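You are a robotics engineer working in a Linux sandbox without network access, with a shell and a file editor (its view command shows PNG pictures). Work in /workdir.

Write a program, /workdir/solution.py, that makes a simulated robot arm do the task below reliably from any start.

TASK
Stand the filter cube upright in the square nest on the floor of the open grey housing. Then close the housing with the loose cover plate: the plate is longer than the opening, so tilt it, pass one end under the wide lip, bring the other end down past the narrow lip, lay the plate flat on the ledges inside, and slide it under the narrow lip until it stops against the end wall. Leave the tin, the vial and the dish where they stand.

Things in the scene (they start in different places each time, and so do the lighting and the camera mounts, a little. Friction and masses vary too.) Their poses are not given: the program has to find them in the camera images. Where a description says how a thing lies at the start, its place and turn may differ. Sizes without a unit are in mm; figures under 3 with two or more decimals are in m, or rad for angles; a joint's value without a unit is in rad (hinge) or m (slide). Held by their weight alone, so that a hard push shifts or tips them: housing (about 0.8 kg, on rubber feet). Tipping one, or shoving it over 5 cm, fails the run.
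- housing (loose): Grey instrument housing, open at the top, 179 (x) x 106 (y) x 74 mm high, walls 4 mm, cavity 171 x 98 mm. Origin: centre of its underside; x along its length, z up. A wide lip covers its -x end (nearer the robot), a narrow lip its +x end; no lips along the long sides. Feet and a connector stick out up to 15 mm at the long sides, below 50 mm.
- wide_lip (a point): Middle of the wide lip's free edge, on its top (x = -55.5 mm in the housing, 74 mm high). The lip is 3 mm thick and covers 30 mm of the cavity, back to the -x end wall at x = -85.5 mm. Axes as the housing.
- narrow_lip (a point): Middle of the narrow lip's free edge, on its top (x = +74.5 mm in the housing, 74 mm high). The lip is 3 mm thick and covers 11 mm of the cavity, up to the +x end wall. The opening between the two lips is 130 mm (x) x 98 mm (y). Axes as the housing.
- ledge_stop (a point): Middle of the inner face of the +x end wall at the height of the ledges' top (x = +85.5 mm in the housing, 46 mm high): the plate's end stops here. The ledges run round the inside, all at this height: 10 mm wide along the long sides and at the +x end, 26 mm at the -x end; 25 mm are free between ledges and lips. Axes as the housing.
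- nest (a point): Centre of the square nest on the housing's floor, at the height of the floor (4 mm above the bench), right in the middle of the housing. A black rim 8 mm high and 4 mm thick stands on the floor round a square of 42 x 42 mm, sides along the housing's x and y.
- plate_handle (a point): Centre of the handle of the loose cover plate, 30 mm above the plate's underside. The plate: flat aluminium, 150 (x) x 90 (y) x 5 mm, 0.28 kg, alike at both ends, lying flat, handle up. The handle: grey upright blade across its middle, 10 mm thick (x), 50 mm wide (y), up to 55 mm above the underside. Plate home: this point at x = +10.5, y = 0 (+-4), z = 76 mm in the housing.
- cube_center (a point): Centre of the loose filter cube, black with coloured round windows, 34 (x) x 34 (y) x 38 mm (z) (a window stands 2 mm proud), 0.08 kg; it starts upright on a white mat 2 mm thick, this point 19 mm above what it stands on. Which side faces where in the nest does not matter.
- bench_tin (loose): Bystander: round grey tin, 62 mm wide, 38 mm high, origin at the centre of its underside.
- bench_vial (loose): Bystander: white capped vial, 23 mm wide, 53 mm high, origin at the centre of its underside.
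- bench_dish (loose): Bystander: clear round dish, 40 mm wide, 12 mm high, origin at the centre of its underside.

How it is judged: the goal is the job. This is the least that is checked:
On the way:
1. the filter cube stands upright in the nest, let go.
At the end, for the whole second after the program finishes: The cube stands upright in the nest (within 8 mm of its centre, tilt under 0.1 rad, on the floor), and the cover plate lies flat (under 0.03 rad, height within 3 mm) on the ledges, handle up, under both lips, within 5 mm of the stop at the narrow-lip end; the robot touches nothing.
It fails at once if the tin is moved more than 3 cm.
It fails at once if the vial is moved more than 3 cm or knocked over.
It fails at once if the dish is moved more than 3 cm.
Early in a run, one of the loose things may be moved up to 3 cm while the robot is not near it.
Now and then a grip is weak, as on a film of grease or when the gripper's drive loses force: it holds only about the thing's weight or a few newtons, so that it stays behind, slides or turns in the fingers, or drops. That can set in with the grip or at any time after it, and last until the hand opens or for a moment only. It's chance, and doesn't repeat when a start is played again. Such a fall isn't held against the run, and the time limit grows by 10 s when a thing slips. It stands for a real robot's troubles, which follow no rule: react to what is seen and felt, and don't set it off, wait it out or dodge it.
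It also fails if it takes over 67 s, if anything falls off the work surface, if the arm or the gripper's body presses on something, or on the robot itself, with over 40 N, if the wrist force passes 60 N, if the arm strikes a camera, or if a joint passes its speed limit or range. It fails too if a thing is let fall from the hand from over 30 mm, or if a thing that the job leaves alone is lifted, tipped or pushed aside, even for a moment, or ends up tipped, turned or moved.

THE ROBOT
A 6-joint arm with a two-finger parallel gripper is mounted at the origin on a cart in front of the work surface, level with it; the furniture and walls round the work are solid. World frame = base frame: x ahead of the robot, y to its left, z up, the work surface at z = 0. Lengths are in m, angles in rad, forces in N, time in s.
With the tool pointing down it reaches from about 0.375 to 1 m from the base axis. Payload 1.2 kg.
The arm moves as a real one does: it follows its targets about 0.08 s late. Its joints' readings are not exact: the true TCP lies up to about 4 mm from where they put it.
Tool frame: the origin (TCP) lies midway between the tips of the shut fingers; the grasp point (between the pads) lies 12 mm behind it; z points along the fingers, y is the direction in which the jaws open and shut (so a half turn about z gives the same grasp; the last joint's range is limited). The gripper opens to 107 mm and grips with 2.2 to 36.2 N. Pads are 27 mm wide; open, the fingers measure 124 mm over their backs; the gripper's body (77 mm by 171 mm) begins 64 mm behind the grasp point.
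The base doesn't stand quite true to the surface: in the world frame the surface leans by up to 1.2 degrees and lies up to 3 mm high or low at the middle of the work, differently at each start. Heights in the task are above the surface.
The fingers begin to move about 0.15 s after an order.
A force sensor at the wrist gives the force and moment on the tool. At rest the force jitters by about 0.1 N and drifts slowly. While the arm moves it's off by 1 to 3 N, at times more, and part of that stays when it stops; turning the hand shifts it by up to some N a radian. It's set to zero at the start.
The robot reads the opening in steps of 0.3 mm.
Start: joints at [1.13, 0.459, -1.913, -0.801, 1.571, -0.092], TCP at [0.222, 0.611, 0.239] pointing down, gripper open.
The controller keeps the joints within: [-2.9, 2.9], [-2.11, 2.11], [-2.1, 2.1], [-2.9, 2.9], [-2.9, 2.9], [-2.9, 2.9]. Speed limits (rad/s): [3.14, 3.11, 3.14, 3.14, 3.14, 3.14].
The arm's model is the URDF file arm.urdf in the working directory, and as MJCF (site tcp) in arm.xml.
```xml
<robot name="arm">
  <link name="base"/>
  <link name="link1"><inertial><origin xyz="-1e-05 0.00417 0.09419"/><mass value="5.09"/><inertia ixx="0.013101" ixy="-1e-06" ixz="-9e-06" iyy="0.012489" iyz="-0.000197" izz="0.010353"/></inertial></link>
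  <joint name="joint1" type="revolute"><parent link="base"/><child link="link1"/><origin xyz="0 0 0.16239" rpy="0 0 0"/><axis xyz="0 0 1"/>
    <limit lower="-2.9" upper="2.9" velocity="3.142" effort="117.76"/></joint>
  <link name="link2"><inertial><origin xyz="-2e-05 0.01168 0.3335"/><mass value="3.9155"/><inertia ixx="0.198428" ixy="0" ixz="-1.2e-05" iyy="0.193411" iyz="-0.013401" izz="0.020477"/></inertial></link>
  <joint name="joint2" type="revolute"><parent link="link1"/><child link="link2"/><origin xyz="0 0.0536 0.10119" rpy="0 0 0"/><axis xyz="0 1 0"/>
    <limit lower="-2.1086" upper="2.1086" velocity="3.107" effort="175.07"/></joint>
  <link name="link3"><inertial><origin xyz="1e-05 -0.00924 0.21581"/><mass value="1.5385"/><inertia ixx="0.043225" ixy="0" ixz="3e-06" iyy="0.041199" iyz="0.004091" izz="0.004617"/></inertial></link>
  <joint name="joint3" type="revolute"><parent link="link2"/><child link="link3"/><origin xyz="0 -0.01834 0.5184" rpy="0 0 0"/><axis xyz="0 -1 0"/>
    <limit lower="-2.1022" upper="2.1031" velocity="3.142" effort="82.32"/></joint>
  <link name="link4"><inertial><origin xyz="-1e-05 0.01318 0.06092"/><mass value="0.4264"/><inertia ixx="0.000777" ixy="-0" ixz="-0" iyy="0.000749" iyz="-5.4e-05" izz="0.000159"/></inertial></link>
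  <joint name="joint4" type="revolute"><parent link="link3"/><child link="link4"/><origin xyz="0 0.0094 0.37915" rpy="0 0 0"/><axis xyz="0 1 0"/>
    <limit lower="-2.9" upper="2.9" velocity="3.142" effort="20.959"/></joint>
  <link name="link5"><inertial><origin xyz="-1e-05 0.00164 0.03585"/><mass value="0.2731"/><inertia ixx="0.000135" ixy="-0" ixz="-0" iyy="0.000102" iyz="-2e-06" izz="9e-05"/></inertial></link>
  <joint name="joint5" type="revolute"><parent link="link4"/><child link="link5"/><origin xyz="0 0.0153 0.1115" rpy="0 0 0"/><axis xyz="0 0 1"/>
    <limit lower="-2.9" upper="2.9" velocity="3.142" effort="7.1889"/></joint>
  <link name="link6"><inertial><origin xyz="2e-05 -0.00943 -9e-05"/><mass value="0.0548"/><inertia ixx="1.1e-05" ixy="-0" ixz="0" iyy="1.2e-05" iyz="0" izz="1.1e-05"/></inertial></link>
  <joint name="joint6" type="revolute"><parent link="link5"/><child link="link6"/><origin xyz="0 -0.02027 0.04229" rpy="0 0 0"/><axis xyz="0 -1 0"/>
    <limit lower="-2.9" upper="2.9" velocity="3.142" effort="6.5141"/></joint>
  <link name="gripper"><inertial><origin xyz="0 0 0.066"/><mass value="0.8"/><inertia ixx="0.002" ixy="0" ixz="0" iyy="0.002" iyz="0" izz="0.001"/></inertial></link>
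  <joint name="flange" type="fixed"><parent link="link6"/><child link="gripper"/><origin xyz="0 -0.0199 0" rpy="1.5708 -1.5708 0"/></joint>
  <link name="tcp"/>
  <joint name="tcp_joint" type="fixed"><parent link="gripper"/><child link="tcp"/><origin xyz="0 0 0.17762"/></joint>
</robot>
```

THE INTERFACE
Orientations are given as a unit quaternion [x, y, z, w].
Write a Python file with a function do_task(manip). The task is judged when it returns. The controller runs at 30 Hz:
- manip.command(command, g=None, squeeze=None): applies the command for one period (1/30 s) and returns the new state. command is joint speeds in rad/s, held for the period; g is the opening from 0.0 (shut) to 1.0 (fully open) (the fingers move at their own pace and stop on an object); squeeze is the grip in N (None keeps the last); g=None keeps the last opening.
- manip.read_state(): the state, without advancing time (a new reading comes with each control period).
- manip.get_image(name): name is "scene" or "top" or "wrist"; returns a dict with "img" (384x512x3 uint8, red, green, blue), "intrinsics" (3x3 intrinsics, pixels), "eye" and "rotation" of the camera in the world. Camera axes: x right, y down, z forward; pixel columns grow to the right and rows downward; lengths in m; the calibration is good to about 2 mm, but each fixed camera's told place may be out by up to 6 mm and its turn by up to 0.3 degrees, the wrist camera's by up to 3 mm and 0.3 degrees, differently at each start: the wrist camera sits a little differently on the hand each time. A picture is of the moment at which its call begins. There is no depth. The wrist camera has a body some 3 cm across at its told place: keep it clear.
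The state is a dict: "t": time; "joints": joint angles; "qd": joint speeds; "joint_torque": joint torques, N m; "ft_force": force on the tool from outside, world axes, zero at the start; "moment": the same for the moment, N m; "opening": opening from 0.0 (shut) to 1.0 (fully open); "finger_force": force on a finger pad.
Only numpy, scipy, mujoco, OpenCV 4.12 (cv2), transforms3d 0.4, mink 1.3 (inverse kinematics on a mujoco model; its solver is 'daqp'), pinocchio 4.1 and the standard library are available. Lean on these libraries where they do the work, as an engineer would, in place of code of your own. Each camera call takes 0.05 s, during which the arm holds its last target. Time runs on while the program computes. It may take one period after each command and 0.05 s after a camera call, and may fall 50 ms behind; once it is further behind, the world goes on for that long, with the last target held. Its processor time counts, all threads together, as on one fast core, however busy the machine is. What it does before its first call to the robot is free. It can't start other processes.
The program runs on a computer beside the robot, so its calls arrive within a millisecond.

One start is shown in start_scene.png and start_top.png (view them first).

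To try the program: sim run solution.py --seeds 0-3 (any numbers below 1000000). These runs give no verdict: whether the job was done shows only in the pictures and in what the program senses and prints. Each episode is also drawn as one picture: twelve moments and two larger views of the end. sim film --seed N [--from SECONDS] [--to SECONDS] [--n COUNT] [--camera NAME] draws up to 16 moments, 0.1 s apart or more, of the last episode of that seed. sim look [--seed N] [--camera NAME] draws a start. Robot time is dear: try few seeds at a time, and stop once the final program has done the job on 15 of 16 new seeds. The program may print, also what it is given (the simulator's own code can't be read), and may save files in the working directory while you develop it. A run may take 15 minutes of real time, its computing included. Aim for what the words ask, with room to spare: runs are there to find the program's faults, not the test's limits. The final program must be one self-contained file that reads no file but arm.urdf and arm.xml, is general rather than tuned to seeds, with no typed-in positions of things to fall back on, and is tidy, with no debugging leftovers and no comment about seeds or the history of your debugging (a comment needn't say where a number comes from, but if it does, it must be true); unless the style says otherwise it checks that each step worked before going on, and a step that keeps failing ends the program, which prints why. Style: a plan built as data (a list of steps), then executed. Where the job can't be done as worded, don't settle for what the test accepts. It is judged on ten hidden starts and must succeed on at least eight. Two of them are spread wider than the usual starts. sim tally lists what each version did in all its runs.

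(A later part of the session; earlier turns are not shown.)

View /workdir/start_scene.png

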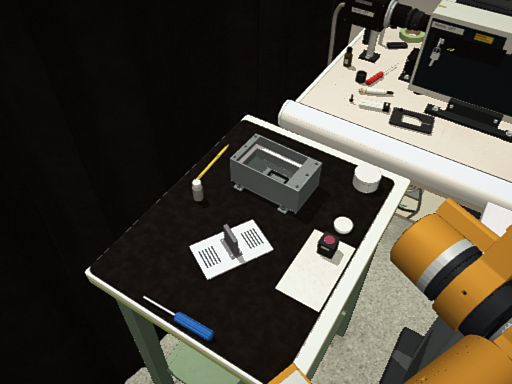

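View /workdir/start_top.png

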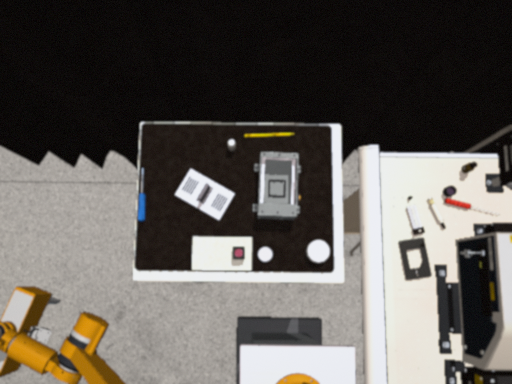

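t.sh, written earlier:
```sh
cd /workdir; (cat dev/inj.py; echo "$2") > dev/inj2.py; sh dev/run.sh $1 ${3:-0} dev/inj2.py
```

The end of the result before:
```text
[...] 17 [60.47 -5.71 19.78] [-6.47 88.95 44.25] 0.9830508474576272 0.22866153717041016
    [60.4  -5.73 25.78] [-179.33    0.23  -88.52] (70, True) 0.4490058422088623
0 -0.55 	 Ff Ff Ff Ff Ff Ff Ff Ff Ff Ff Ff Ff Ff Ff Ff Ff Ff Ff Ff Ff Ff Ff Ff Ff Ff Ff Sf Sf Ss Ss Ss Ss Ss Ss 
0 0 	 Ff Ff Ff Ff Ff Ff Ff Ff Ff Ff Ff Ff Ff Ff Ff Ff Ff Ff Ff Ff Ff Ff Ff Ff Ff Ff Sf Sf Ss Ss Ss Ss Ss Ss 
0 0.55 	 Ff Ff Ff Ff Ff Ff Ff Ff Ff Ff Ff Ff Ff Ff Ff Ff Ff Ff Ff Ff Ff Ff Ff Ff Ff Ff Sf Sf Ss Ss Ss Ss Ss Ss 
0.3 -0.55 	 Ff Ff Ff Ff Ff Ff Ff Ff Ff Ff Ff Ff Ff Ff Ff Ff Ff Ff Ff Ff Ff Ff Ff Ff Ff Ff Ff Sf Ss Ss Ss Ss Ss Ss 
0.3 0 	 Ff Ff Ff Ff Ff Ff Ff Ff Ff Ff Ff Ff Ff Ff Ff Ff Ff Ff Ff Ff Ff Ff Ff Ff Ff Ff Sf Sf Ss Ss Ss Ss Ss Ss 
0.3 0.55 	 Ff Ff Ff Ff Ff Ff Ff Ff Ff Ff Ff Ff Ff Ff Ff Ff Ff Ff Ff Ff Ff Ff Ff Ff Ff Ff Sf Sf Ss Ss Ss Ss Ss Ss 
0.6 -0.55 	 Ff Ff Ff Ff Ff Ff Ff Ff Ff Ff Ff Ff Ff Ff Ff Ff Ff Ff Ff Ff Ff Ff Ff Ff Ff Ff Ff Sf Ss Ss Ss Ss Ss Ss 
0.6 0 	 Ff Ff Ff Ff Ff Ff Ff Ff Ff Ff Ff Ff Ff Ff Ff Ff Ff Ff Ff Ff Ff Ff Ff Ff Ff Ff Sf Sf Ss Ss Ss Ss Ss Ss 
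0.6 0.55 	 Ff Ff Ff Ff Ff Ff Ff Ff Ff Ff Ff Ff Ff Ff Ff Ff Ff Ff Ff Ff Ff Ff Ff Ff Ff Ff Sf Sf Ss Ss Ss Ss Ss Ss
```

```bash
cd /workdir; python - <<'E'
import sys;sys.path.insert(0,'dev');from ed import Ed
e=Ed()
e.f('locate_blank_cube','''
def locate_blank_cube(place, housing, view):
    """Fit the cube by its outline alone, lying or upside down near the place; None unless it is clear."""
    guesses = [level((*place[:2], housing[2, 3] + CUBE_HALF_HEIGHT * MM), spin * DEG) @ turn(X * roll * DEG)
               for roll, spins in ((180, range(0, 90, 10)), (90, range(0, 360, 10))) for spin in spins]
    offsets = grid(span(90 * MM, 3 * MM), span(90 * MM, 3 * MM))
    off_nest = np.linalg.norm((place + offsets - housing[:3, 3])[:, :2], axis=1) > 25 * MM  # its rim looks alike
    fit = locate(CUBE, guesses, offsets[off_nest], 3 * MM, view, STANDING, keep=8)
    return fit if fit.support > 0.7 else None
''')
e.w()
E
sh dev/t.sh 9 "inject('carry the cube',lambda j:dist(j)<.055)" 1;  sh dev/t.sh 17 "JOINT_RANGES[3]=(-2.68,2.68);inject('pass the plate',lambda j:j.arm.tool[2,3]<.1)" 1 | awk '/find the plate/{p=1} p||NR<12'
```

```text
seed 9: stopped at 16.66 s: the program stopped with an error, or used up its computing time (16.66 s, 1.26 s of it while the program computed)
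  peaks (forces smoothed over 0.04 s; joint_speed as a share of its limit): {'wrist_N': 1.81, 'joint_speed': 0.73}
  printed:
    Traceback (most recent call last):
      File "/workdir/dev/logged.py", line 1273, in do_task
        try:_do(_M(m))
            ~~~^^^^^^^
      File "/workdir/dev/logged.py", line 1200, in do_task
        step.action(job)
        ~~~~~~~~~~~^^^^^
      File "/workdir/dev/logged.py", line 1262, in a
        try:st.action(j)
            ~~~~~~~~~^^^
      File "/workdir/dev/logged.py", line 990, in find_cube
        job.accept(CUBE, next(filter(None, cube_sightings(job)), None))
                         ~~~~^^^^^^^^^^^^^^^^^^^^^^^^^^^^^^^^^^^^^^^^^
      File "/workdir/dev/logged.py", line 986, in cube_sightings
        yield locate_blank_cube(place[:3, 3], job.poses[HOUSING][2, 3], view)
              ~~~~~~~~~~~~~~~~~^^^^^^^^^^^^^^^^^^^^^^^^^^^^^^^^^^^^^^^^^^^^^^
      File "/workdir/dev/logged.py", line 498, in locate_blank_cube
        guesses = [level((*place[:2], housing[2, 3] + CUBE_HALF_HEIGHT * MM), spin * DEG) @ turn(X * roll * DEG)
                                      ~~~~~~~^^^^^^
    IndexError: invalid index to scalar variable.
    INJECT 7.9083 [-51.9 -10.8 112.1]
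    8.4 s: could not carry the cube over the nest: it slipped out of the fingers
    dev/log_40759.pkl
    0.0 survey the bench gap 107.1
          housing 0.96 [572.4 312.5  -4.2] [0.  0.9 7.9] inH [572.4 312.5  -4.2] [0.  0.9 7.9]
          plate 0.97 [579.1  44.7   3.1] [ -0.8   0.7 -12.9] inH [ -28.5 -268.7    3.1] [ -0.8   0.7 -20.7]
    0.0 find the cube gap 107.1
          cube 0.94 [390.2 248.4  23.6] [-0.8  0.9  3.9] inH [-187.8  -41.1   23.6] [-0.8  0.9 -3.9]
    3.6 grasp the cube gap 54.0
          cube 0.97 [390.3 248.9  23.7] [-1.2  1.6  4.7] inH [-187.7  -40.6   23.7] [-1.2  1.6 -3.1]
    6.2 lift the cube gap 33.9
          cube 1.00 [391.  249.7  36.5] [-1.3  1.2  4.9] inH [-186.9  -39.9   36.5] [-1.3  1.2 -2.9]   grip [-0.2 -0.7  5.7] [-0.2 -0.2 90.2]
    6.7 carry the cube over the nest gap 33.9
    8.4  FAILED it slipped out of the fingers
    8.4 find the cube gap 20.6
seed 9 drawn, picture: /workdir/pics/film_18_9.png
1 run
seed 17: ran (52.88 s, 2.64 s of it while the program computed)
  peaks (forces smoothed over 0.04 s; joint_speed as a share of its limit): {'wrist_N': 12.68, 'joint_speed': 0.74}
  printed:
    22.3 s: could not lift the plate: the plate slid in the fingers
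    INJECT 35.5333 [25.6  0.  94.6]
    36.1 s: could not pass the plate under the wide lip: the hand met something on the way
    38.5 s: could not lift the plate: the plate slid in the fingers
    The plate lies on the ledges, 0.0 mm from the stop.
    Done: the cube is in the nest and the housing is closed.
    dev/log_24846.pkl
    0.0 survey the bench gap 107.1
    13.5 find the plate gap 54.0
          plate 0.98 [665.1 276.2   9.2] [ 0.9 -0.3 16.6] inH [ 28.  202.3   1.1] [ 0.1  0.1 20. ]
    15.2 grasp the plate gap 35.9
          plate 0.97 [665.9 276.6   8. ] [ 0.7 -0.5 16.5] inH [ 28.8 202.8  -0.1] [-0.1 -0.1 19.9]
    20.1 lift the plate gap 9.9
          plate 0.95 [667.2 277.    8. ] [ 0.9 -0.4 16.5] inH [ 30.1 203.3  -0.1] [ 0.1  0.  19.9]   grip [  0.2   0.7 -28.9] [ 0.2  0.3 90. ]
          touch False after 22.1 of 20.1 peak 0.5 end 0.0
    22.3  FAILED the plate slid in the fingers
    22.3 find the plate gap 30.0
          plate 0.98 [665.1 276.2   9. ] [ 1.2 -0.4 16.5] inH [ 28.  202.4   0.9] [ 0.4 -0.  19.9]
    25.9 grasp the plate gap 35.9
          plate 0.97 [665.9 276.7   8. ] [ 0.9 -0.5 16.5] inH [ 28.8 202.8  -0.1] [ 0.1 -0.1 19.9]
    30.6 lift the plate gap 9.9
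          plate 0.95 [667.1 277.   21.7] [ 1.2 -0.5 16.6] inH [ 30.1 203.4  13.6] [ 0.4 -0.1 19.9]   grip [  0.1   0.8 -15.2] [ 0.3  0.3 90.1]
    31.1 carry the plate over the housing gap 9.9
          plate 0.88 [654.8  72.8 109.2] [  1.3 -12.2  -3.7] inH [ 29.9   0.3 104.4] [  0.4 -12.1  -0.1]   grip [ -0.1   0.8 -15.2] [ 0.6  0.3 89.9]
          housing 0.81 [624.8  75.9   4.9] [ 0.9 -0.2 -3.4] inH [-0.4 -0.   0.1] [-0.  -0.1 -0.1]
    34.8 pass the plate under the wide lip gap 9.9
    36.1  FAILED the hand met something on the way
    36.1 lift the plate gap 9.9
          plate 0.90 [674.5  71.9  73.8] [  0.9 -13.   -3.8] inH [50.1  0.  68.7] [  0.  -12.8  -0.1]   grip [ -0.3   0.8 -28.2] [ 0.6 -0.1 89.8]
          touch True after 10.0 of 84.2 peak 13.3 end 10.5
    38.5  FAILED the plate slid in the fingers
    38.5 find the plate gap 29.7
          plate 0.89 [663.6  74.2  70.3] [  0.4 -14.6  -4.1] inH [39.1  1.6 65.3] [ -0.5 -14.4  -0.4]
    39.8 grasp the plate gap 35.9
          plate 0.98 [663.2  74.3  70. ] [  0.7 -15.1  -4.1] inH [38.7  1.7 65. ] [ -0.2 -14.9  -0.5]
    42.2 lift the plate gap 9.9
          plate 0.94 [698.3  71.4  82. ] [  1.2 -14.9  -4.4] inH [74.   1.1 76.8] [  0.3 -14.7  -0.7]   grip [  0.3   0.8 -14.8] [ 0.4  0.3 89.7]
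    43.3 carry the plate over the housing gap 9.9
          plate 0.87 [654.3  72.5 110. ] [  1.3 -12.3  -3.5] inH [ 30.  -0. 105.] [  0.4 -12.1   0.2]   grip [  0.1   0.8 -14.7] [ 0.9  0.3 89.9]
          housing 0.82 [624.7  75.9   4.9] [ 0.9 -0.2 -3.5] inH [-0.1 -0.   0. ] [-0. -0. -0.]
    44.2 pass the plate under the wide lip gap 9.9
          plate 0.80 [619.   75.5  72.9] [  1.2 -12.1  -3.7] inH [-5.4  0.3 67.9] [  0.3 -11.9  -0. ]   grip [ -0.1   0.7 -14.3] [ 1.2  0.5 89.9]
    45.9 lay the plate on the ledges gap 9.9
          touch True after 3.4 of 9.0 peak 8.1 end 6.0
          plate 0.96 [619.1  75.3  52.4] [ 1.   0.5 -3.2] inH [-5.3 -0.2 47.5] [0.1 0.8 0.3]   grip [  0.2   0.7 -14.1] [ 1.3  1.2 90.2]
    47.5 slide the plate to the stop gap 9.9
          plate 0.95 [619.2  75.2  52.6] [ 1.1  0.8 -3.1] inH [-5.3 -0.3 47.7] [0.2 1.  0.4]   grip [  0.3   0.7 -13.9] [ 1.3  1.5 90.3]
          touch True after 19.2 of 22.2 peak 5.5 end 3.6
    50.5 confirm that the housing is closed gap 35.9
          plate 0.89 [635.5  75.   51.6] [ 1.  -0.2 -3.4] inH [11.   0.5 46.7] [0.1 0.  0.1]
          housing 0.90 [625.2  75.8   4.7] [ 0.7 -0.2 -3.4] inH [ 0.6 -0.  -0.2] [-0.2  0.   0.1]
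seed 17 drawn, picture: /workdir/pics/film_19_17.png
1 run
```

```bash
cd /workdir; python - <<'E'
import sys;sys.path.insert(0,'dev');from ed import Ed
e=Ed()
e.r("place[:3, 3], job.poses[HOUSING][2, 3], view)","place[:3, 3], job.poses[HOUSING], view)")
e.r("for folded, spin in product((True, False), ","for folded, spin in product((self.arm.folded, not self.arm.folded), ")
e.w()
E
cat > dev/a.py <<'E'
exec(open('solution.py').read());exec(open('dev/t.py').read())
G=load(40759);H=[f[2] for f in G['fits'] if f[0]=='housing'][-1];H[2,3]=0
j=Job(_Fake());j.poses[HOUSING]=H;I=[]
for k,s in enumerate(G['shots'][:36]):
    if s[0]!='wrist' or k<5:continue
    v=vw(G,k);I.append(v.image[...,::-1]);v.screens.append((HOUSING,H));t=time.time();f=locate_blank_cube(H[:3,3],H,v)
    if f:
        print(k,show(inverse(H)@f.pose),f.support,time.time()-t);t=time.time()
        try:a=j.choose(CUBE,cube_grasps(f.pose));print('   ',show(inverse(H)@a[0]),a[1:],time.time()-t)
        except StepFailed as e:print(e,time.time()-t)
mont(I,3)
E
python dev/a.py; wc solution.py
```

View /workdir/dev/m.png

```text
5 [62.44 11.42 12.98] [89.8   1.07 87.89] 0.8148148148148148 0.4858534336090088
    [62.35 11.42 18.98] [-179.12   -0.05  -87.85] (60, True) 0.4448716640472412
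8 [57.77  7.77 23.57] [179.7   -0.65  -0.89] 0.9824561403508771 0.4359462261199951
    [59.39  7.71 17.79] [-179.68   15.65  179.19] (40, True) 0.4514608383178711
11 [57.93  9.35 24.98] [179.83  -1.44  -0.24] 0.9298245614035088 0.4606766700744629
    [59.63  9.32 19.22] [-179.82   16.44  179.81] (40, True) 0.5268456935882568
14 [59.93  6.42 27.17] [179.41  -0.87  -0.42] 0.72 0.6565055847167969
    [61.57  6.35 21.4 ] [-179.39   15.87  179.74] (40, True) 0.31409597396850586
 1213  6964 54977 solution.py
```

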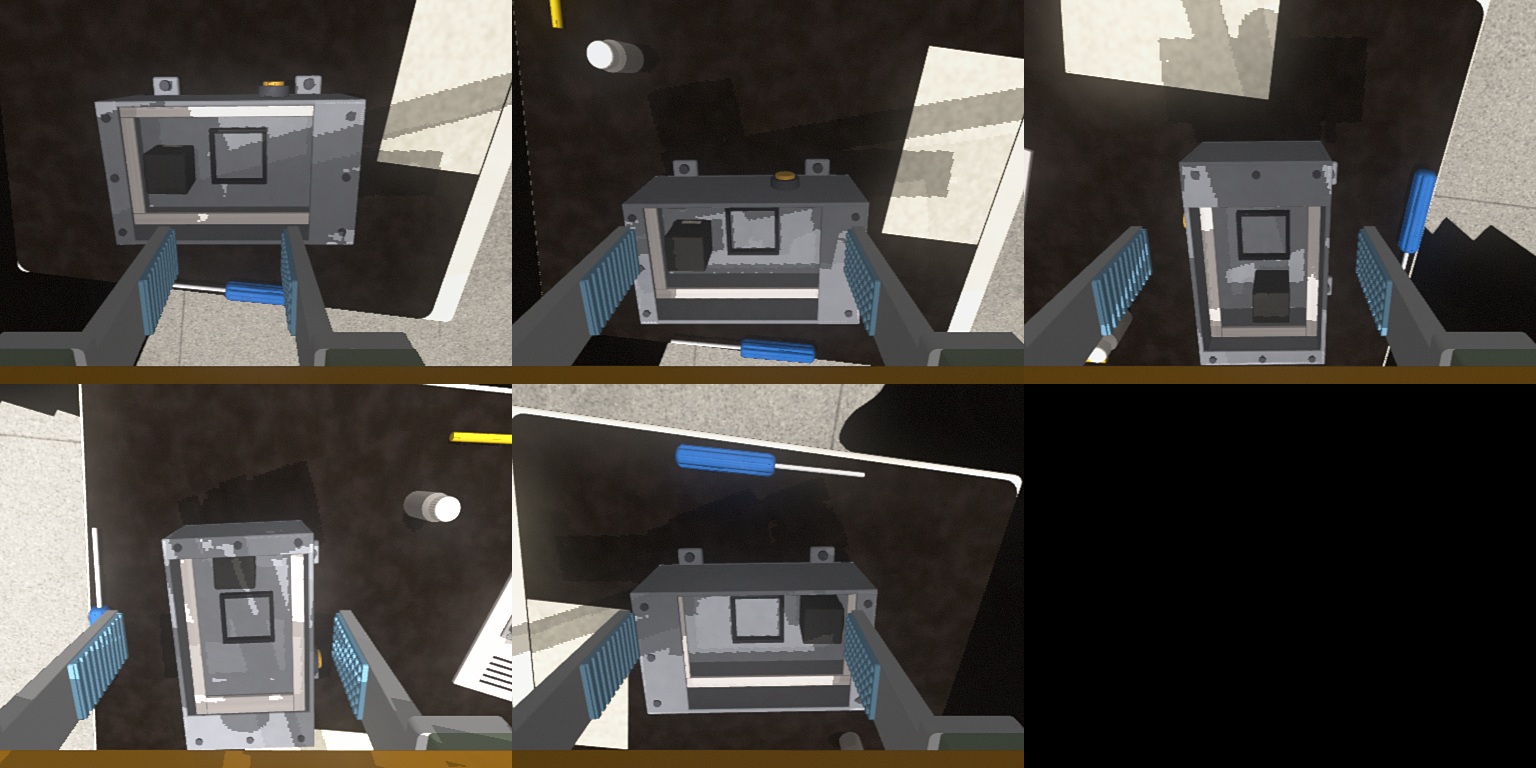

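```bash
cd /workdir; python - <<'E'
import sys;sys.path.insert(0,'dev');from ed import Ed
e=Ed()
e.f('cube_sightings','''
def cube_sightings(job):
    """Ever wider looks for the cube; yields a fit or None for each."""
    place = job.poses[CUBE]
    if tilt_of(place) < 50 * DEG:
        yaw, quarters = (yaw_of(place) + np.pi / 4) % (np.pi / 2) - 3 * np.pi / 4, (0, -1, 2, 1)
        job.arm.set_gap(CUBE_GAP, wait=False)
        views = [job.look_at(place, yaw)]
    else:
        yaw, quarters = np.arctan2(place[1, 2], place[0, 2]), (-1, 2, 1)
        views = [job.look_at(place, yaw, ahead=30)]
    yield locate_cube(views[0])
    job.arm.set_gap(FULL_GAP, wait=False)
    for quarter in quarters:  # on its side, it shows its top window to one side only
        seen = (cube_place(job.view(camera)) for camera in ("top", "scene"))
        place = next((each for each in seen if each is not None), place)
        views.append(job.look_at(place, yaw + quarter * np.pi / 2, ahead=55))
        yield locate_cube(views[-1])
    fits = filter(None, (locate_blank_cube(place[:3, 3], job.poses[HOUSING], view) for view in views[:3]))
    yield max(fits, key=lambda fit: fit.support, default=None)
''')
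e.r("0.45, 0.25, 0.10","0.45, 0.20, 0.10")
e.w()
E
sed -n '335,720p' solution.py;  sh dev/t.sh 9 "inject('carry the cube',lambda j:dist(j)<.055)" 1 | awk '/find the plate/{p=1} !p'
```

```text
                np.where(merit[best] > 0, abs(distance), np.inf))


@dataclass
class Fit:
    pose: np.ndarray
    support: float  # share of the edge samples that lie on an edge of the picture


# How far a fit is expected to stray from its guess: mm along, then degrees about, the world's axes.
STANDING = (20, 20, 5, 1, 1, 20)
RESTING = (10, 10, 10, 1, 1, 10)
LOOSE = (10, 10, 10, 10, 10, 10)
CLAMPED = (2, 2, 2, 0.7, 0.7, 0.7)
GOOD_SUPPORT = 0.8
WORK_AREA = np.array([(0.3, 0.85), (-0.2, 0.55)])  # the x and y ranges that are searched


def refine(body, guess, view, freedom, reaches=(5, 3, 2, 1.5)):
    """Pull a pose onto the edges in the picture by robust least squares."""
    scale = np.array(freedom) * np.repeat([MM, DEG], 3)

    def pose_at(state):
        change = state * scale
        return shift(change[:3]) @ turned(guess, change[3:])

    def residuals(state, points, pixels, normals):
        errors = ((view.project(transform(pose_at(state), points)) - pixels) * normals).sum(1)
        softened = np.sign(errors) * np.sqrt(np.log1p((errors / 0.5) ** 2))
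        return np.concatenate([0.6 * softened, state])

    state = np.zeros(6)
    for reach in reaches:
        *found, distances = view.nearest_edges(body, pose_at(state), reach)
        state = least_squares(residuals, state, args=[part[np.isfinite(distances)] for part in found], max_nfev=6).x
    distances = view.nearest_edges(body, pose_at(state), 1.5)[3]
    return Fit(pose_at(state), (distances < 0.8).sum() / max(len(distances), 50))


def search(body, guesses, offsets, step, view, keep):
    """The `keep` best distinct poses among all guesses moved by all offsets, which are `step` apart."""
    spread = max(1, round(0.6 * step / view.pixel_size(guesses[0][:3, 3] + offsets.mean(0))))
    scores = np.array([view.match(body, guess, offsets, spread) for guess in guesses])
    poses = []
    for _ in range(keep):
        i, j = np.unravel_index(scores.argmax(), scores.shape)
        poses.append(shift(offsets[j]) @ guesses[i])
        scores[i, np.linalg.norm(offsets - offsets[j], axis=1) < 2.5 * step] = -1
    return poses


def locate(body, guesses, offsets, step, view, freedom, keep=2):
    """Search coarsely, then finely round the best places, and return the best refined fit."""
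    fits = []
    for pose in search(body, guesses, offsets, step, view, keep):
        spins = [turned(pose, Z * angle) for angle in span(4 * DEG, 2 * DEG)]
        near = span(2 * step, step / 3)
        nearby = grid(near, near, span(12 * MM, 3 * MM)) @ np.array([X, Y, unit(pose[:3, 3] - view.eye)])
        pose, = search(body, spins, nearby, step / 3, view, 1)
        fits.append(refine(body, pose, view, freedom, (3, 2, 2, 1.5)))
        if fits[-1].support > GOOD_SUPPORT:
            break
    return max(fits, key=lambda fit: fit.support)


def locate_near(body, guess, view):
    """Fit a standing thing that may have been nudged since the guess was made."""
    spins = [turned(guess, Z * angle) for angle in span(24 * DEG, 6 * DEG)]
    near = span(48 * MM, 4 * MM)
    return locate(body, spins, grid(near, near, span(10 * MM, 10 * MM)), 4 * MM, view, STANDING, keep=3)


def locate_fallen_plate(guess, view):
    """Fit the plate near the guess, wherever it lies or leans between the bench and the housing's top."""
    leans = [Y * angle for angle in span(24 * DEG, 12 * DEG)] + [X * angle * DEG for angle in (-40, -20, 20, 40)]
    guesses = [level((*guess[:2, 3], 0), yaw_of(guess) + spin) @ turn(lean)
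               for spin, lean in product(span(35 * DEG, 7 * DEG), leans)]
    near = span(72 * MM, 6 * MM)
    offsets = grid(near, near, np.linspace(0, HOUSING_TOP * MM, 5))
    best = Fit(guess, 0)
    for pose in search(PLATE, guesses, offsets, 6 * MM, view, 10):
        for _ in range(2):
            pose = locate(PLATE, [pose], np.zeros((1, 3)), 5 * MM, view, LOOSE, keep=1).pose
            fit = refine(PLATE, pose, view, LOOSE, (8, 6, 4, 3, 2, 1.5))
            pose, best = fit.pose, max(best, fit, key=lambda each: each.support)
        if best.support > 0.88:
            break
    return best


def locate_anywhere(body, yaws, top, scene):
    """Find a standing thing anywhere in the work area: the top camera proposes, the scene camera confirms."""
    centre, step = WORK_AREA.mean(1), 10 * MM
    area = grid(*(span(half, step) for half in np.ptp(WORK_AREA, axis=1) / 2))
    near = span(32 * MM, 4 * MM)
    fits = []
    for pose in search(body, [level((*centre, 0), yaw) for yaw in yaws], area, step, top, 16):
        spins = [pose @ turn(Z * angle) for angle in span(6 * DEG, 6 * DEG)]
        fits.append(locate(body, spins, grid(near, near), 4 * MM, scene, STANDING, keep=1))
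        if fits[-1].support > GOOD_SUPPORT:
            break
    return max(fits, key=lambda fit: fit.support)


def in_work_area(point):
    return ((WORK_AREA[:, 0] < point[:2]) & (point[:2] < WORK_AREA[:, 1])).all()


def red_window(view):
    """The ellipse of the cube's top window in a picture, or None."""
    contours, _ = cv2.findContours(np.uint8(view.red), cv2.RETR_EXTERNAL, cv2.CHAIN_APPROX_NONE)
    for contour in sorted(contours, key=cv2.contourArea, reverse=True):
        if cv2.contourArea(contour) < 12:
            break
        ellipse = cv2.fitEllipse(contour)
        if in_work_area(view.at_height(ellipse[0], 2 * CUBE_HALF_HEIGHT * MM)):
            return ellipse
    return None


def cube_place(view):
    """Roughly where the cube is, from its top window in a fixed camera's picture; None if hidden."""
    window = red_window(view)
    if window is None:
        return None
    return shift(view.at_height(window[0], 2 * CUBE_HALF_HEIGHT * MM)) @ mm(0, 0, -CUBE_HALF_HEIGHT)


def locate_cube(view):
    """Fit the cube, however it lies, in a wrist picture that shows its top window; else None."""
    window = red_window(view)
    if window is None:
        return None
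    centre, axes, angle = window
    phase = np.linspace(0, 2 * np.pi, 24, endpoint=False)
    ring = np.c_[np.cos(phase), np.sin(phase)] * axes / 2 @ turn(Z * angle * DEG)[:2, :2].T + centre
    ray = view.rays(centre)
    _, extent, directions = np.linalg.svd(view.rays(ring) - ray, full_matrices=False)
    distance = WINDOW_RADIUS * MM * np.sqrt(len(phase) / 2) / extent[0]
    slant = np.arccos(extent[1] / extent[0])
    # A circle's picture allows two normals. Standing upright or flat on a side is preferred to leaning.
    leaning = [transform(turn(s * slant * directions[0]), -ray) for s in (-1, 1)]
    resting = [Z] + [unit(normal * (1, 1, 0)) for normal in leaning if abs(normal[2]) < 0.4]
    depths = np.outer(span(0.15 * distance, 4 * MM), ray)
    ranked = []
    for normals, freedom, bonus in ((resting, RESTING, 0.12), (leaning, LOOSE, 0)):
        for normal in normals:
            face = (level(view.eye + distance * ray, np.arctan2(normal[1], normal[0]))
                    @ turn(Y * np.arccos(normal[2])))
            if freedom is RESTING:
                faces = [turned(face, Z * spin) for spin in span(45 * DEG, 5 * DEG)]
            else:
                faces = [face @ turn(Z * spin) for spin in span(45 * DEG, 5 * DEG)]
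            guesses = [each @ mm(0, 0, -CUBE_HALF_HEIGHT) for each in faces]
            pose, = search(CUBE, guesses, depths, 2.5 * MM, view, 1)
            fit = refine(CUBE, pose, view, freedom, (3, 2, 1.5))
            if fit.support > CUBE.min_support and 5 * MM < fit.pose[2, 3] < (HOUSING_TOP + 35) * MM:
                ranked.append((fit.support + bonus, fit))
    return max(ranked, key=lambda entry: entry[0])[1] if ranked else None


def locate_blank_cube(place, housing, view):
    """Fit the cube by its outline alone, lying or upside down near the place; None unless it is clear."""
    guesses = [level((*place[:2], housing[2, 3] + CUBE_HALF_HEIGHT * MM), spin * DEG) @ turn(X * roll * DEG)
               for roll, spins in ((180, range(0, 90, 10)), (90, range(0, 360, 10))) for spin in spins]
    offsets = grid(span(90 * MM, 3 * MM), span(90 * MM, 3 * MM))
    off_nest = np.linalg.norm((place + offsets - housing[:3, 3])[:, :2], axis=1) > 25 * MM  # its rim looks alike
    fit = locate(CUBE, guesses, offsets[off_nest], 3 * MM, view, STANDING, keep=8)
    return fit if fit.support > 0.7 else None


def locate_held(body, tool, grip, view):
    """Fit a thing in the fingers, where it may have slid or turned about the jaws' axis."""
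    sideways = np.outer(span(5 * MM, 1 * MM), tool[:3, 1])
    pose, = search(body, [tool @ grip], sideways, 2 * MM, view, 1)
    fits = [refine(body, pose, view, CLAMPED, (3, 2, 1.5))]
    if fits[0].support < GOOD_SUPPORT:
        centre = shift(grip[:3, 3])
        guesses = [tool @ centre @ turn(Y * angle) @ inverse(centre) @ grip
                   for angle in span(42 * DEG, 6 * DEG)]
        offsets = grid(span(20, 2), span(4, 2), np.arange(-10, 44, 3)) * MM @ tool[:3, :3].T
        fits += [refine(body, pose, view, LOOSE) for pose in search(body, guesses, offsets, 3 * MM, view, 3)]
    return max(fits, key=lambda fit: fit.support + 0.12 * (fit is fits[0]))


def locate_bystanders(top, others):
    """Boxes round the bright round things in the top picture, as (body, pose) pairs."""
    found = []
    for width, height in BYSTANDER_SIZES:
        radius = width / 2 * MM / top.pixel_size(np.r_[WORK_AREA.mean(1), height * MM])
        axis = span(radius + 3, 1)
        template = np.float32(np.clip(0.5 + (radius - np.hypot(axis, axis[:, None])) / 2, 0, 1))
        scores = cv2.matchTemplate(top.planes[BRIGHTNESS], template, cv2.TM_CCOEFF_NORMED)
        peaks = np.argwhere((scores == cv2.dilate(scores, np.ones((9, 9)))) & (scores > 0.6))
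        for peak in sorted(peaks, key=lambda peak: -scores[tuple(peak)]):
            foot = top.at_height(peak[::-1] + axis[-1], height * MM) * (1, 1, 0)
            if in_work_area(foot) and not any(over(body, pose, foot) for body, pose in (*others, *found)):
                side = (-width / 2, width / 2)
                found.append((Body("bystander", [(side, side, (0, height))]), shift(foot)))
                break
    return found


def over(body, pose, point):
    """Whether the point lies within the body's footprint."""
    local = transform(inverse(pose), point)[:2]
    return ((body.boxes[:, :2, 0].min(0) < local) & (local < body.boxes[:, :2, 1].max(0))).all()


def clearance(points, obstacles):
    """The least distance from the points to the obstacles; negative inside one."""
    least = np.inf
    for body, pose in obstacles:
        local = transform(inverse(pose), points)[:, None]
        beyond = np.maximum(body.boxes[:, :, 0] - local, local - body.boxes[:, :, 1])
        least = min(least, (np.linalg.norm(np.maximum(beyond, 0), axis=2) + np.minimum(beyond.max(2), 0)).min())
    return least


@cache
def hand_points(gap):
    """Points that fill the fingers, the gripper's body and the wrist camera, in the tool frame."""
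    pad = gap / 2
    fingers = grid(span(13.5, 13.5), (-pad - 9, -pad, pad, pad + 9), np.linspace(-76, 0, 32))
    body = grid(span(39, 13), span(86, 21.5), (-76, -120, -170))
    camera = grid((65, 85, 105), span(35, 35), (-138, -178))
    return np.vstack([fingers, body, camera]) * MM


# ---------------------------------------------------------------- the arm

PERIOD = 1 / 30
FULL_GAP = 107  # mm
SQUEEZE = 32  # N
JOINT_SPEEDS = np.array([1.2, 1.2, 1.6, 2.3, 2.3, 2.3])
JOINT_RANGES = np.array([(-2.85, 2.85), (-2.05, 2.05), (-2.07, -0.3), (-2.87, 2.87), (-2.85, 2.85), (-2.85, 2.85)])
FAST, CARRY, NEAR, CAREFUL, TOUCH = 0.45, 0.20, 0.10, 0.05, 0.012  # m/s
DOWN = turn(X * np.pi)  # the tool pointing down


class Arm:
    """Guarded Cartesian moves and the gripper.

    Pointing down, the wrist can be stretched (link 4 points away from the base), which reaches only
    beyond about 0.62 m, or folded back, which reaches up to about 0.72 m.
    """

    def __init__(self, manip):
        model = mujoco.MjModel.from_xml_path("arm.xml")
        model.jnt_range[:] = JOINT_RANGES
        self.configuration = mink.Configuration(model)
        self.task = mink.FrameTask("tcp", "site", position_cost=1.0, orientation_cost=0.03, lm_damping=0.05)
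        self.limits = [mink.ConfigurationLimit(model)]
        self.manip = manip
        self.state = manip.read_state()
        self.target = np.array(self.state["joints"], float)
        self.forces = [np.array(self.state["ft_force"])]
        self.held_gap = None  # the gap in mm while a thing is held

    @property
    def gap(self):
        return self.state["opening"] * FULL_GAP

    @property
    def folded(self):
        return self.target[4] < 0

    @property
    def tool(self):
        return self.forward(self.state["joints"])

    def forward(self, joints):
        self.configuration.update(np.array(joints, float))
        return self.configuration.get_transform_frame_to_world("tcp", "site").as_matrix()

    def solve(self, pose, seed):
        """Inverse kinematics. At the edge of the reach the tool leans rather than falls short."""
        self.configuration.update(np.clip(seed, *JOINT_RANGES.T))
        self.task.set_target(mink.SE3.from_matrix(pose))
        for _ in range(25):
            step = mink.solve_ik(self.configuration, [self.task], 1.0, "daqp", 1e-8, limits=self.limits)
            self.configuration.integrate_inplace(step, 1.0)
            if abs(step).max() < 1e-3:
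                break
        return self.configuration.q

    def reach(self, pose, folded, lean):
        """Joints for the pose on one wrist branch, the tool off by at most `lean`; else None."""
        bearing = np.arctan2(pose[1, 3], pose[0, 3]) - 0.1
        spin = bearing - np.arctan2(pose[0, 1], -pose[1, 1]) + np.pi * folded
        middle = (0.95, -1.25, 2.5, -1.57) if folded else (0.7, -1.9, -1.03, 1.57)
        joints = self.solve(pose, [bearing, *middle, (spin + np.pi) % (2 * np.pi) - np.pi])
        offset, rotvec = difference(pose, self.forward(joints))
        return joints if np.linalg.norm(offset) < 1.5 * MM and np.linalg.norm(rotvec) < lean else None

    def branch_for(self, poses, lean=1.5 * DEG):
        """Whether to fold the wrist for these poses (folded if it can be); None if out of reach."""
        for folded in (True, False):
            if all(self.reach(pose, folded, lean) is not None for pose in poses):
                return folded
        return None

    def tick(self, joints=None, **gripper):
        """Move the target to these joints in one period, and notice if the held thing has gone."""
        change = np.zeros(6) if joints is None else joints - self.target
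        speeds = np.clip(change / PERIOD, -1.1 * JOINT_SPEEDS, 1.1 * JOINT_SPEEDS)
        self.state = self.manip.command(speeds, **gripper)
        self.target = self.target + speeds * PERIOD
        self.forces.append(np.array(self.state["ft_force"]))
        if self.held_gap is not None and self.gap < self.held_gap - 4:
            self.held_gap = None

    def wait(self, seconds):
        for _ in range(round(seconds / PERIOD)):
            self.tick()

    def settle(self):
        for _ in range(12):
            self.tick()
            if abs(np.array(self.state["qd"])).max() < 0.012:
                break

    def segment(self, start, end):
        """Joint waypoints that take the tool in a straight line between two joint poses."""
        first, last = self.forward(start)[:3, 3], self.forward(end)[:3, 3]
        count = int(np.linalg.norm(last - first) / (25 * MM)) + 2
        waypoints = []
        for share in np.arange(1, count) / count:
            seed = start + share * (end - start)
            pose = self.forward(seed)
            pose[:3, 3] = first + share * (last - first)
            waypoints.append(self.solve(pose, seed))
        return waypoints + [end]

    def route(self, poses, start):
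        """Joint waypoints from the start through the poses, on the start's wrist branch."""
        path = [start]
        for pose in poses:
            joints = self.reach(pose, start[4] < 0, 15 * DEG)
            if joints is None:
                raise StepFailed(f"{pose[:3, 3].round(3)} is out of reach")
            path += self.segment(path[-1], joints)
        return path

    def follow(self, path, speed, stop):
        """Run smoothly through joint waypoints; True if `stop()` ended the move early."""
        path = np.array(path)
        poses = [self.forward(joints) for joints in path]
        strides = np.linalg.norm([difference(a, b) for a, b in zip(poses, poses[1:])], axis=2)
        durations = np.c_[strides * (1, 0.12) / speed, abs(np.diff(path, axis=0)) / JOINT_SPEEDS].max(1)
        times = np.r_[0, np.cumsum(durations + 1e-6)]
        half = int(np.clip(2 + 30 * speed, 2, 8))
        ticks = np.arange(1 - half, np.ceil(times[-1] / PERIOD) + half + 1) * PERIOD
        window = np.hanning(2 * half + 3)[1:-1]
        samples = np.array([np.interp(ticks, times, column) for column in path.T]).T
        holding = self.held_gap is not None
        for joints in convolve1d(samples, window / window.sum(), axis=0, mode="nearest"):
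            stride = joints - self.target
            self.tick(joints)
            if holding and self.held_gap is None:
                for share in (0.75, 0.5, 0.25):
                    self.tick(np.clip(self.target + share * stride, path.min(0), path.max(0)))
                raise StepFailed("it slipped out of the fingers")
            if stop():
                self.tick(np.array(self.state["joints"]))
                return True
        return False

    def run(self, path, speed, limit):
        """Follow a path on which the force should not jump by more than the limit."""
        start = len(self.forces) - 1

        def bumped():
            recent = self.forces[max(start, len(self.forces) - 12):]
            return np.linalg.norm(np.mean(recent[-2:], axis=0) - np.mean(recent[:-1][:4], axis=0)) > limit

        if self.follow(path, speed, bumped):
            raise StepFailed("the hand met something on the way")
        self.settle()

    def move(self, poses, speed, limit=9):
        self.run(self.route(poses, self.target), speed, limit)

    def travel(self, goal, height, folded, speed):
        """Rise to the height, cross over and come down to the goal, folding the wrist as asked."""
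        def raised(pose):
seed 9: stopped at 77.00 s: out of time (77.0 s, 7.4 s of it while the program computed)
  peaks (forces smoothed over 0.04 s; joint_speed as a share of its limit): {'wrist_N': 12.32, 'joint_speed': 0.73}
  printed:
    7.9 s: could not lift the cube: the cube slid in the fingers
    INJECT 13.525 [-48.9 -11.1 112.4]
    14.1 s: could not carry the cube over the nest: it slipped out of the fingers
    26.9 s: could not stand the cube upright: the hand met something on the way
    27.5 s: could not stand the cube upright: it slipped out of the fingers
    36.9 s: could not grasp the cube: the cube is not to be seen
    48.5 s: could not grasp the cube: the cube is not to be seen
    59.4 s: could not find the cube: the housing is not to be seen
    67.1 s: could not find the cube: the cube is not to be seen
    74.4 s: could not find the cube: the cube is not to be seen
    dev/log_40759.pkl
    0.0 survey the bench gap 107.1
          housing 0.96 [572.4 312.5  -4.2] [0.  0.9 7.9] inH [572.4 312.5  -4.2] [0.  0.9 7.9]
          plate 0.97 [579.1  44.7   3.1] [ -0.8   0.7 -12.9] inH [ -28.5 -268.7    3.1] [ -0.8   0.7 -20.7]
    0.0 find the cube gap 107.1
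          cube 0.92 [390.2 248.5  23.5] [-0.8  0.9  4. ] inH [-187.8  -41.1   23.5] [-0.8  0.9 -3.9]
    3.2 grasp the cube gap 54.0
          cube 0.97 [390.3 248.8  24.1] [-1.1  1.7  4.7] inH [-187.7  -40.7   24.1] [-1.1  1.7 -3.2]
    5.7 lift the cube gap 33.9
          cube 1.00 [390.5 249.2  23.9] [-1.3  1.7  4.6] inH [-187.4  -40.4   23.9] [-1.3  1.7 -3.3]   grip [-0.1 -0.8 -7.3] [-0.2  0.4 89.9]
          touch False after 20.3 of 19.2 peak 0.9 end 0.4
    7.9  FAILED the cube slid in the fingers
    7.9 find the cube gap 54.0
          cube 0.88 [390.3 248.3  23. ] [-1.2  0.8  4.9] inH [-187.8  -41.2   23. ] [-1.2  0.8 -3. ]
    9.0 grasp the cube gap 54.0
          cube 0.97 [390.2 248.7  23.8] [-1.   1.   4.5] inH [-187.9  -40.8   23.8] [-1.   1.  -3.4]
    11.5 lift the cube gap 33.9
          cube 0.98 [390.7 249.9  36.5] [-1.2  0.9  4.4] inH [-187.1  -39.7   36.5] [-1.2  0.9 -3.4]   grip [-0.7 -0.7  5.6] [-0.3  0.2 90. ]
    12.0 carry the cube over the nest gap 33.9
    14.1  FAILED it slipped out of the fingers
    14.1 find the cube gap 7.6
          cube 1.00 [634.  316.5  21.6] [90.5  0.4 68.5] inH [62.9 -7.  21.6] [90.5  0.4 60.6]
          housing 0.88 [573.5 312.2   1.6] [-0.2  0.7  8.5] inH [ 2.4 -3.   1.6] [-0.2  0.7  0.6]
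          cube 1.00 [634.1 316.7  21.2] [90.8  0.7 68.7] inH [60.4 -4.6 20.2] [90.3  0.2 60.2]
    23.7 grasp the cube gap 107.1
          cube 0.98 [634.  316.5  21.2] [89.3  1.  67.8] inH [60.2 -4.7 20.3] [88.8  0.5 59.3]
    26.6 stand the cube upright gap 52.3
    26.9  FAILED the hand met something on the way
    26.9 stand the cube upright gap 51.4
    27.5  FAILED it slipped out of the fingers
    27.5 find the cube gap 42.7
          cube 0.80 [630.9 248.2  14.7] [ 90.3   0.1 173.2] inH [ 47.2 -71.8  13.3] [ 89.9   0.7 164.7]
    33.3 grasp the cube gap 107.1
          cube 0.35 [635.2 252.8  14. ] [ 90.7  -0.9 155. ] inH [ 52.2 -67.8  12.8] [ 90.2  -0.4 146.5]
    36.9  FAILED the cube is not to be seen
    36.9 find the cube gap 57.9
          cube 0.83 [639.4 249.5   9.4] [ 90.6  -0.8 174.5] inH [ 55.9 -71.7   8.2] [ 90.2  -0.2 166. ]
    45.2 grasp the cube gap 107.1
          cube 0.34 [635.5 250.3  15.1] [ 90.4  -0.1 163.9] inH [ 52.1 -70.4  13.9] [ 89.9   0.4 155.5]
    48.5  FAILED the cube is not to be seen
    48.5 find the cube gap 63.0
          cube 0.86 [654.  301.7  23.1] [-179.4   -0.2   28.8] inH [ 77.8 -22.3  22.3] [-179.4   -0.9   20.3]
          housing 0.18 [576.3 366.8 -19.3] [-0.4  0.7  4.4] inH [ 11.1  53.7 -20.6] [-0.2  0.1 -4.1]
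    59.4  FAILED the housing is not to be seen
    59.4 find the cube gap 107.1
    67.1  FAILED the cube is not to be seen
    67.1 find the cube gap 107.1
    74.4  FAILED the cube is not to be seen
    74.4 find the cube gap 107.1
seed 9 drawn, picture: /workdir/pics/film_20_9.png
1 run
```

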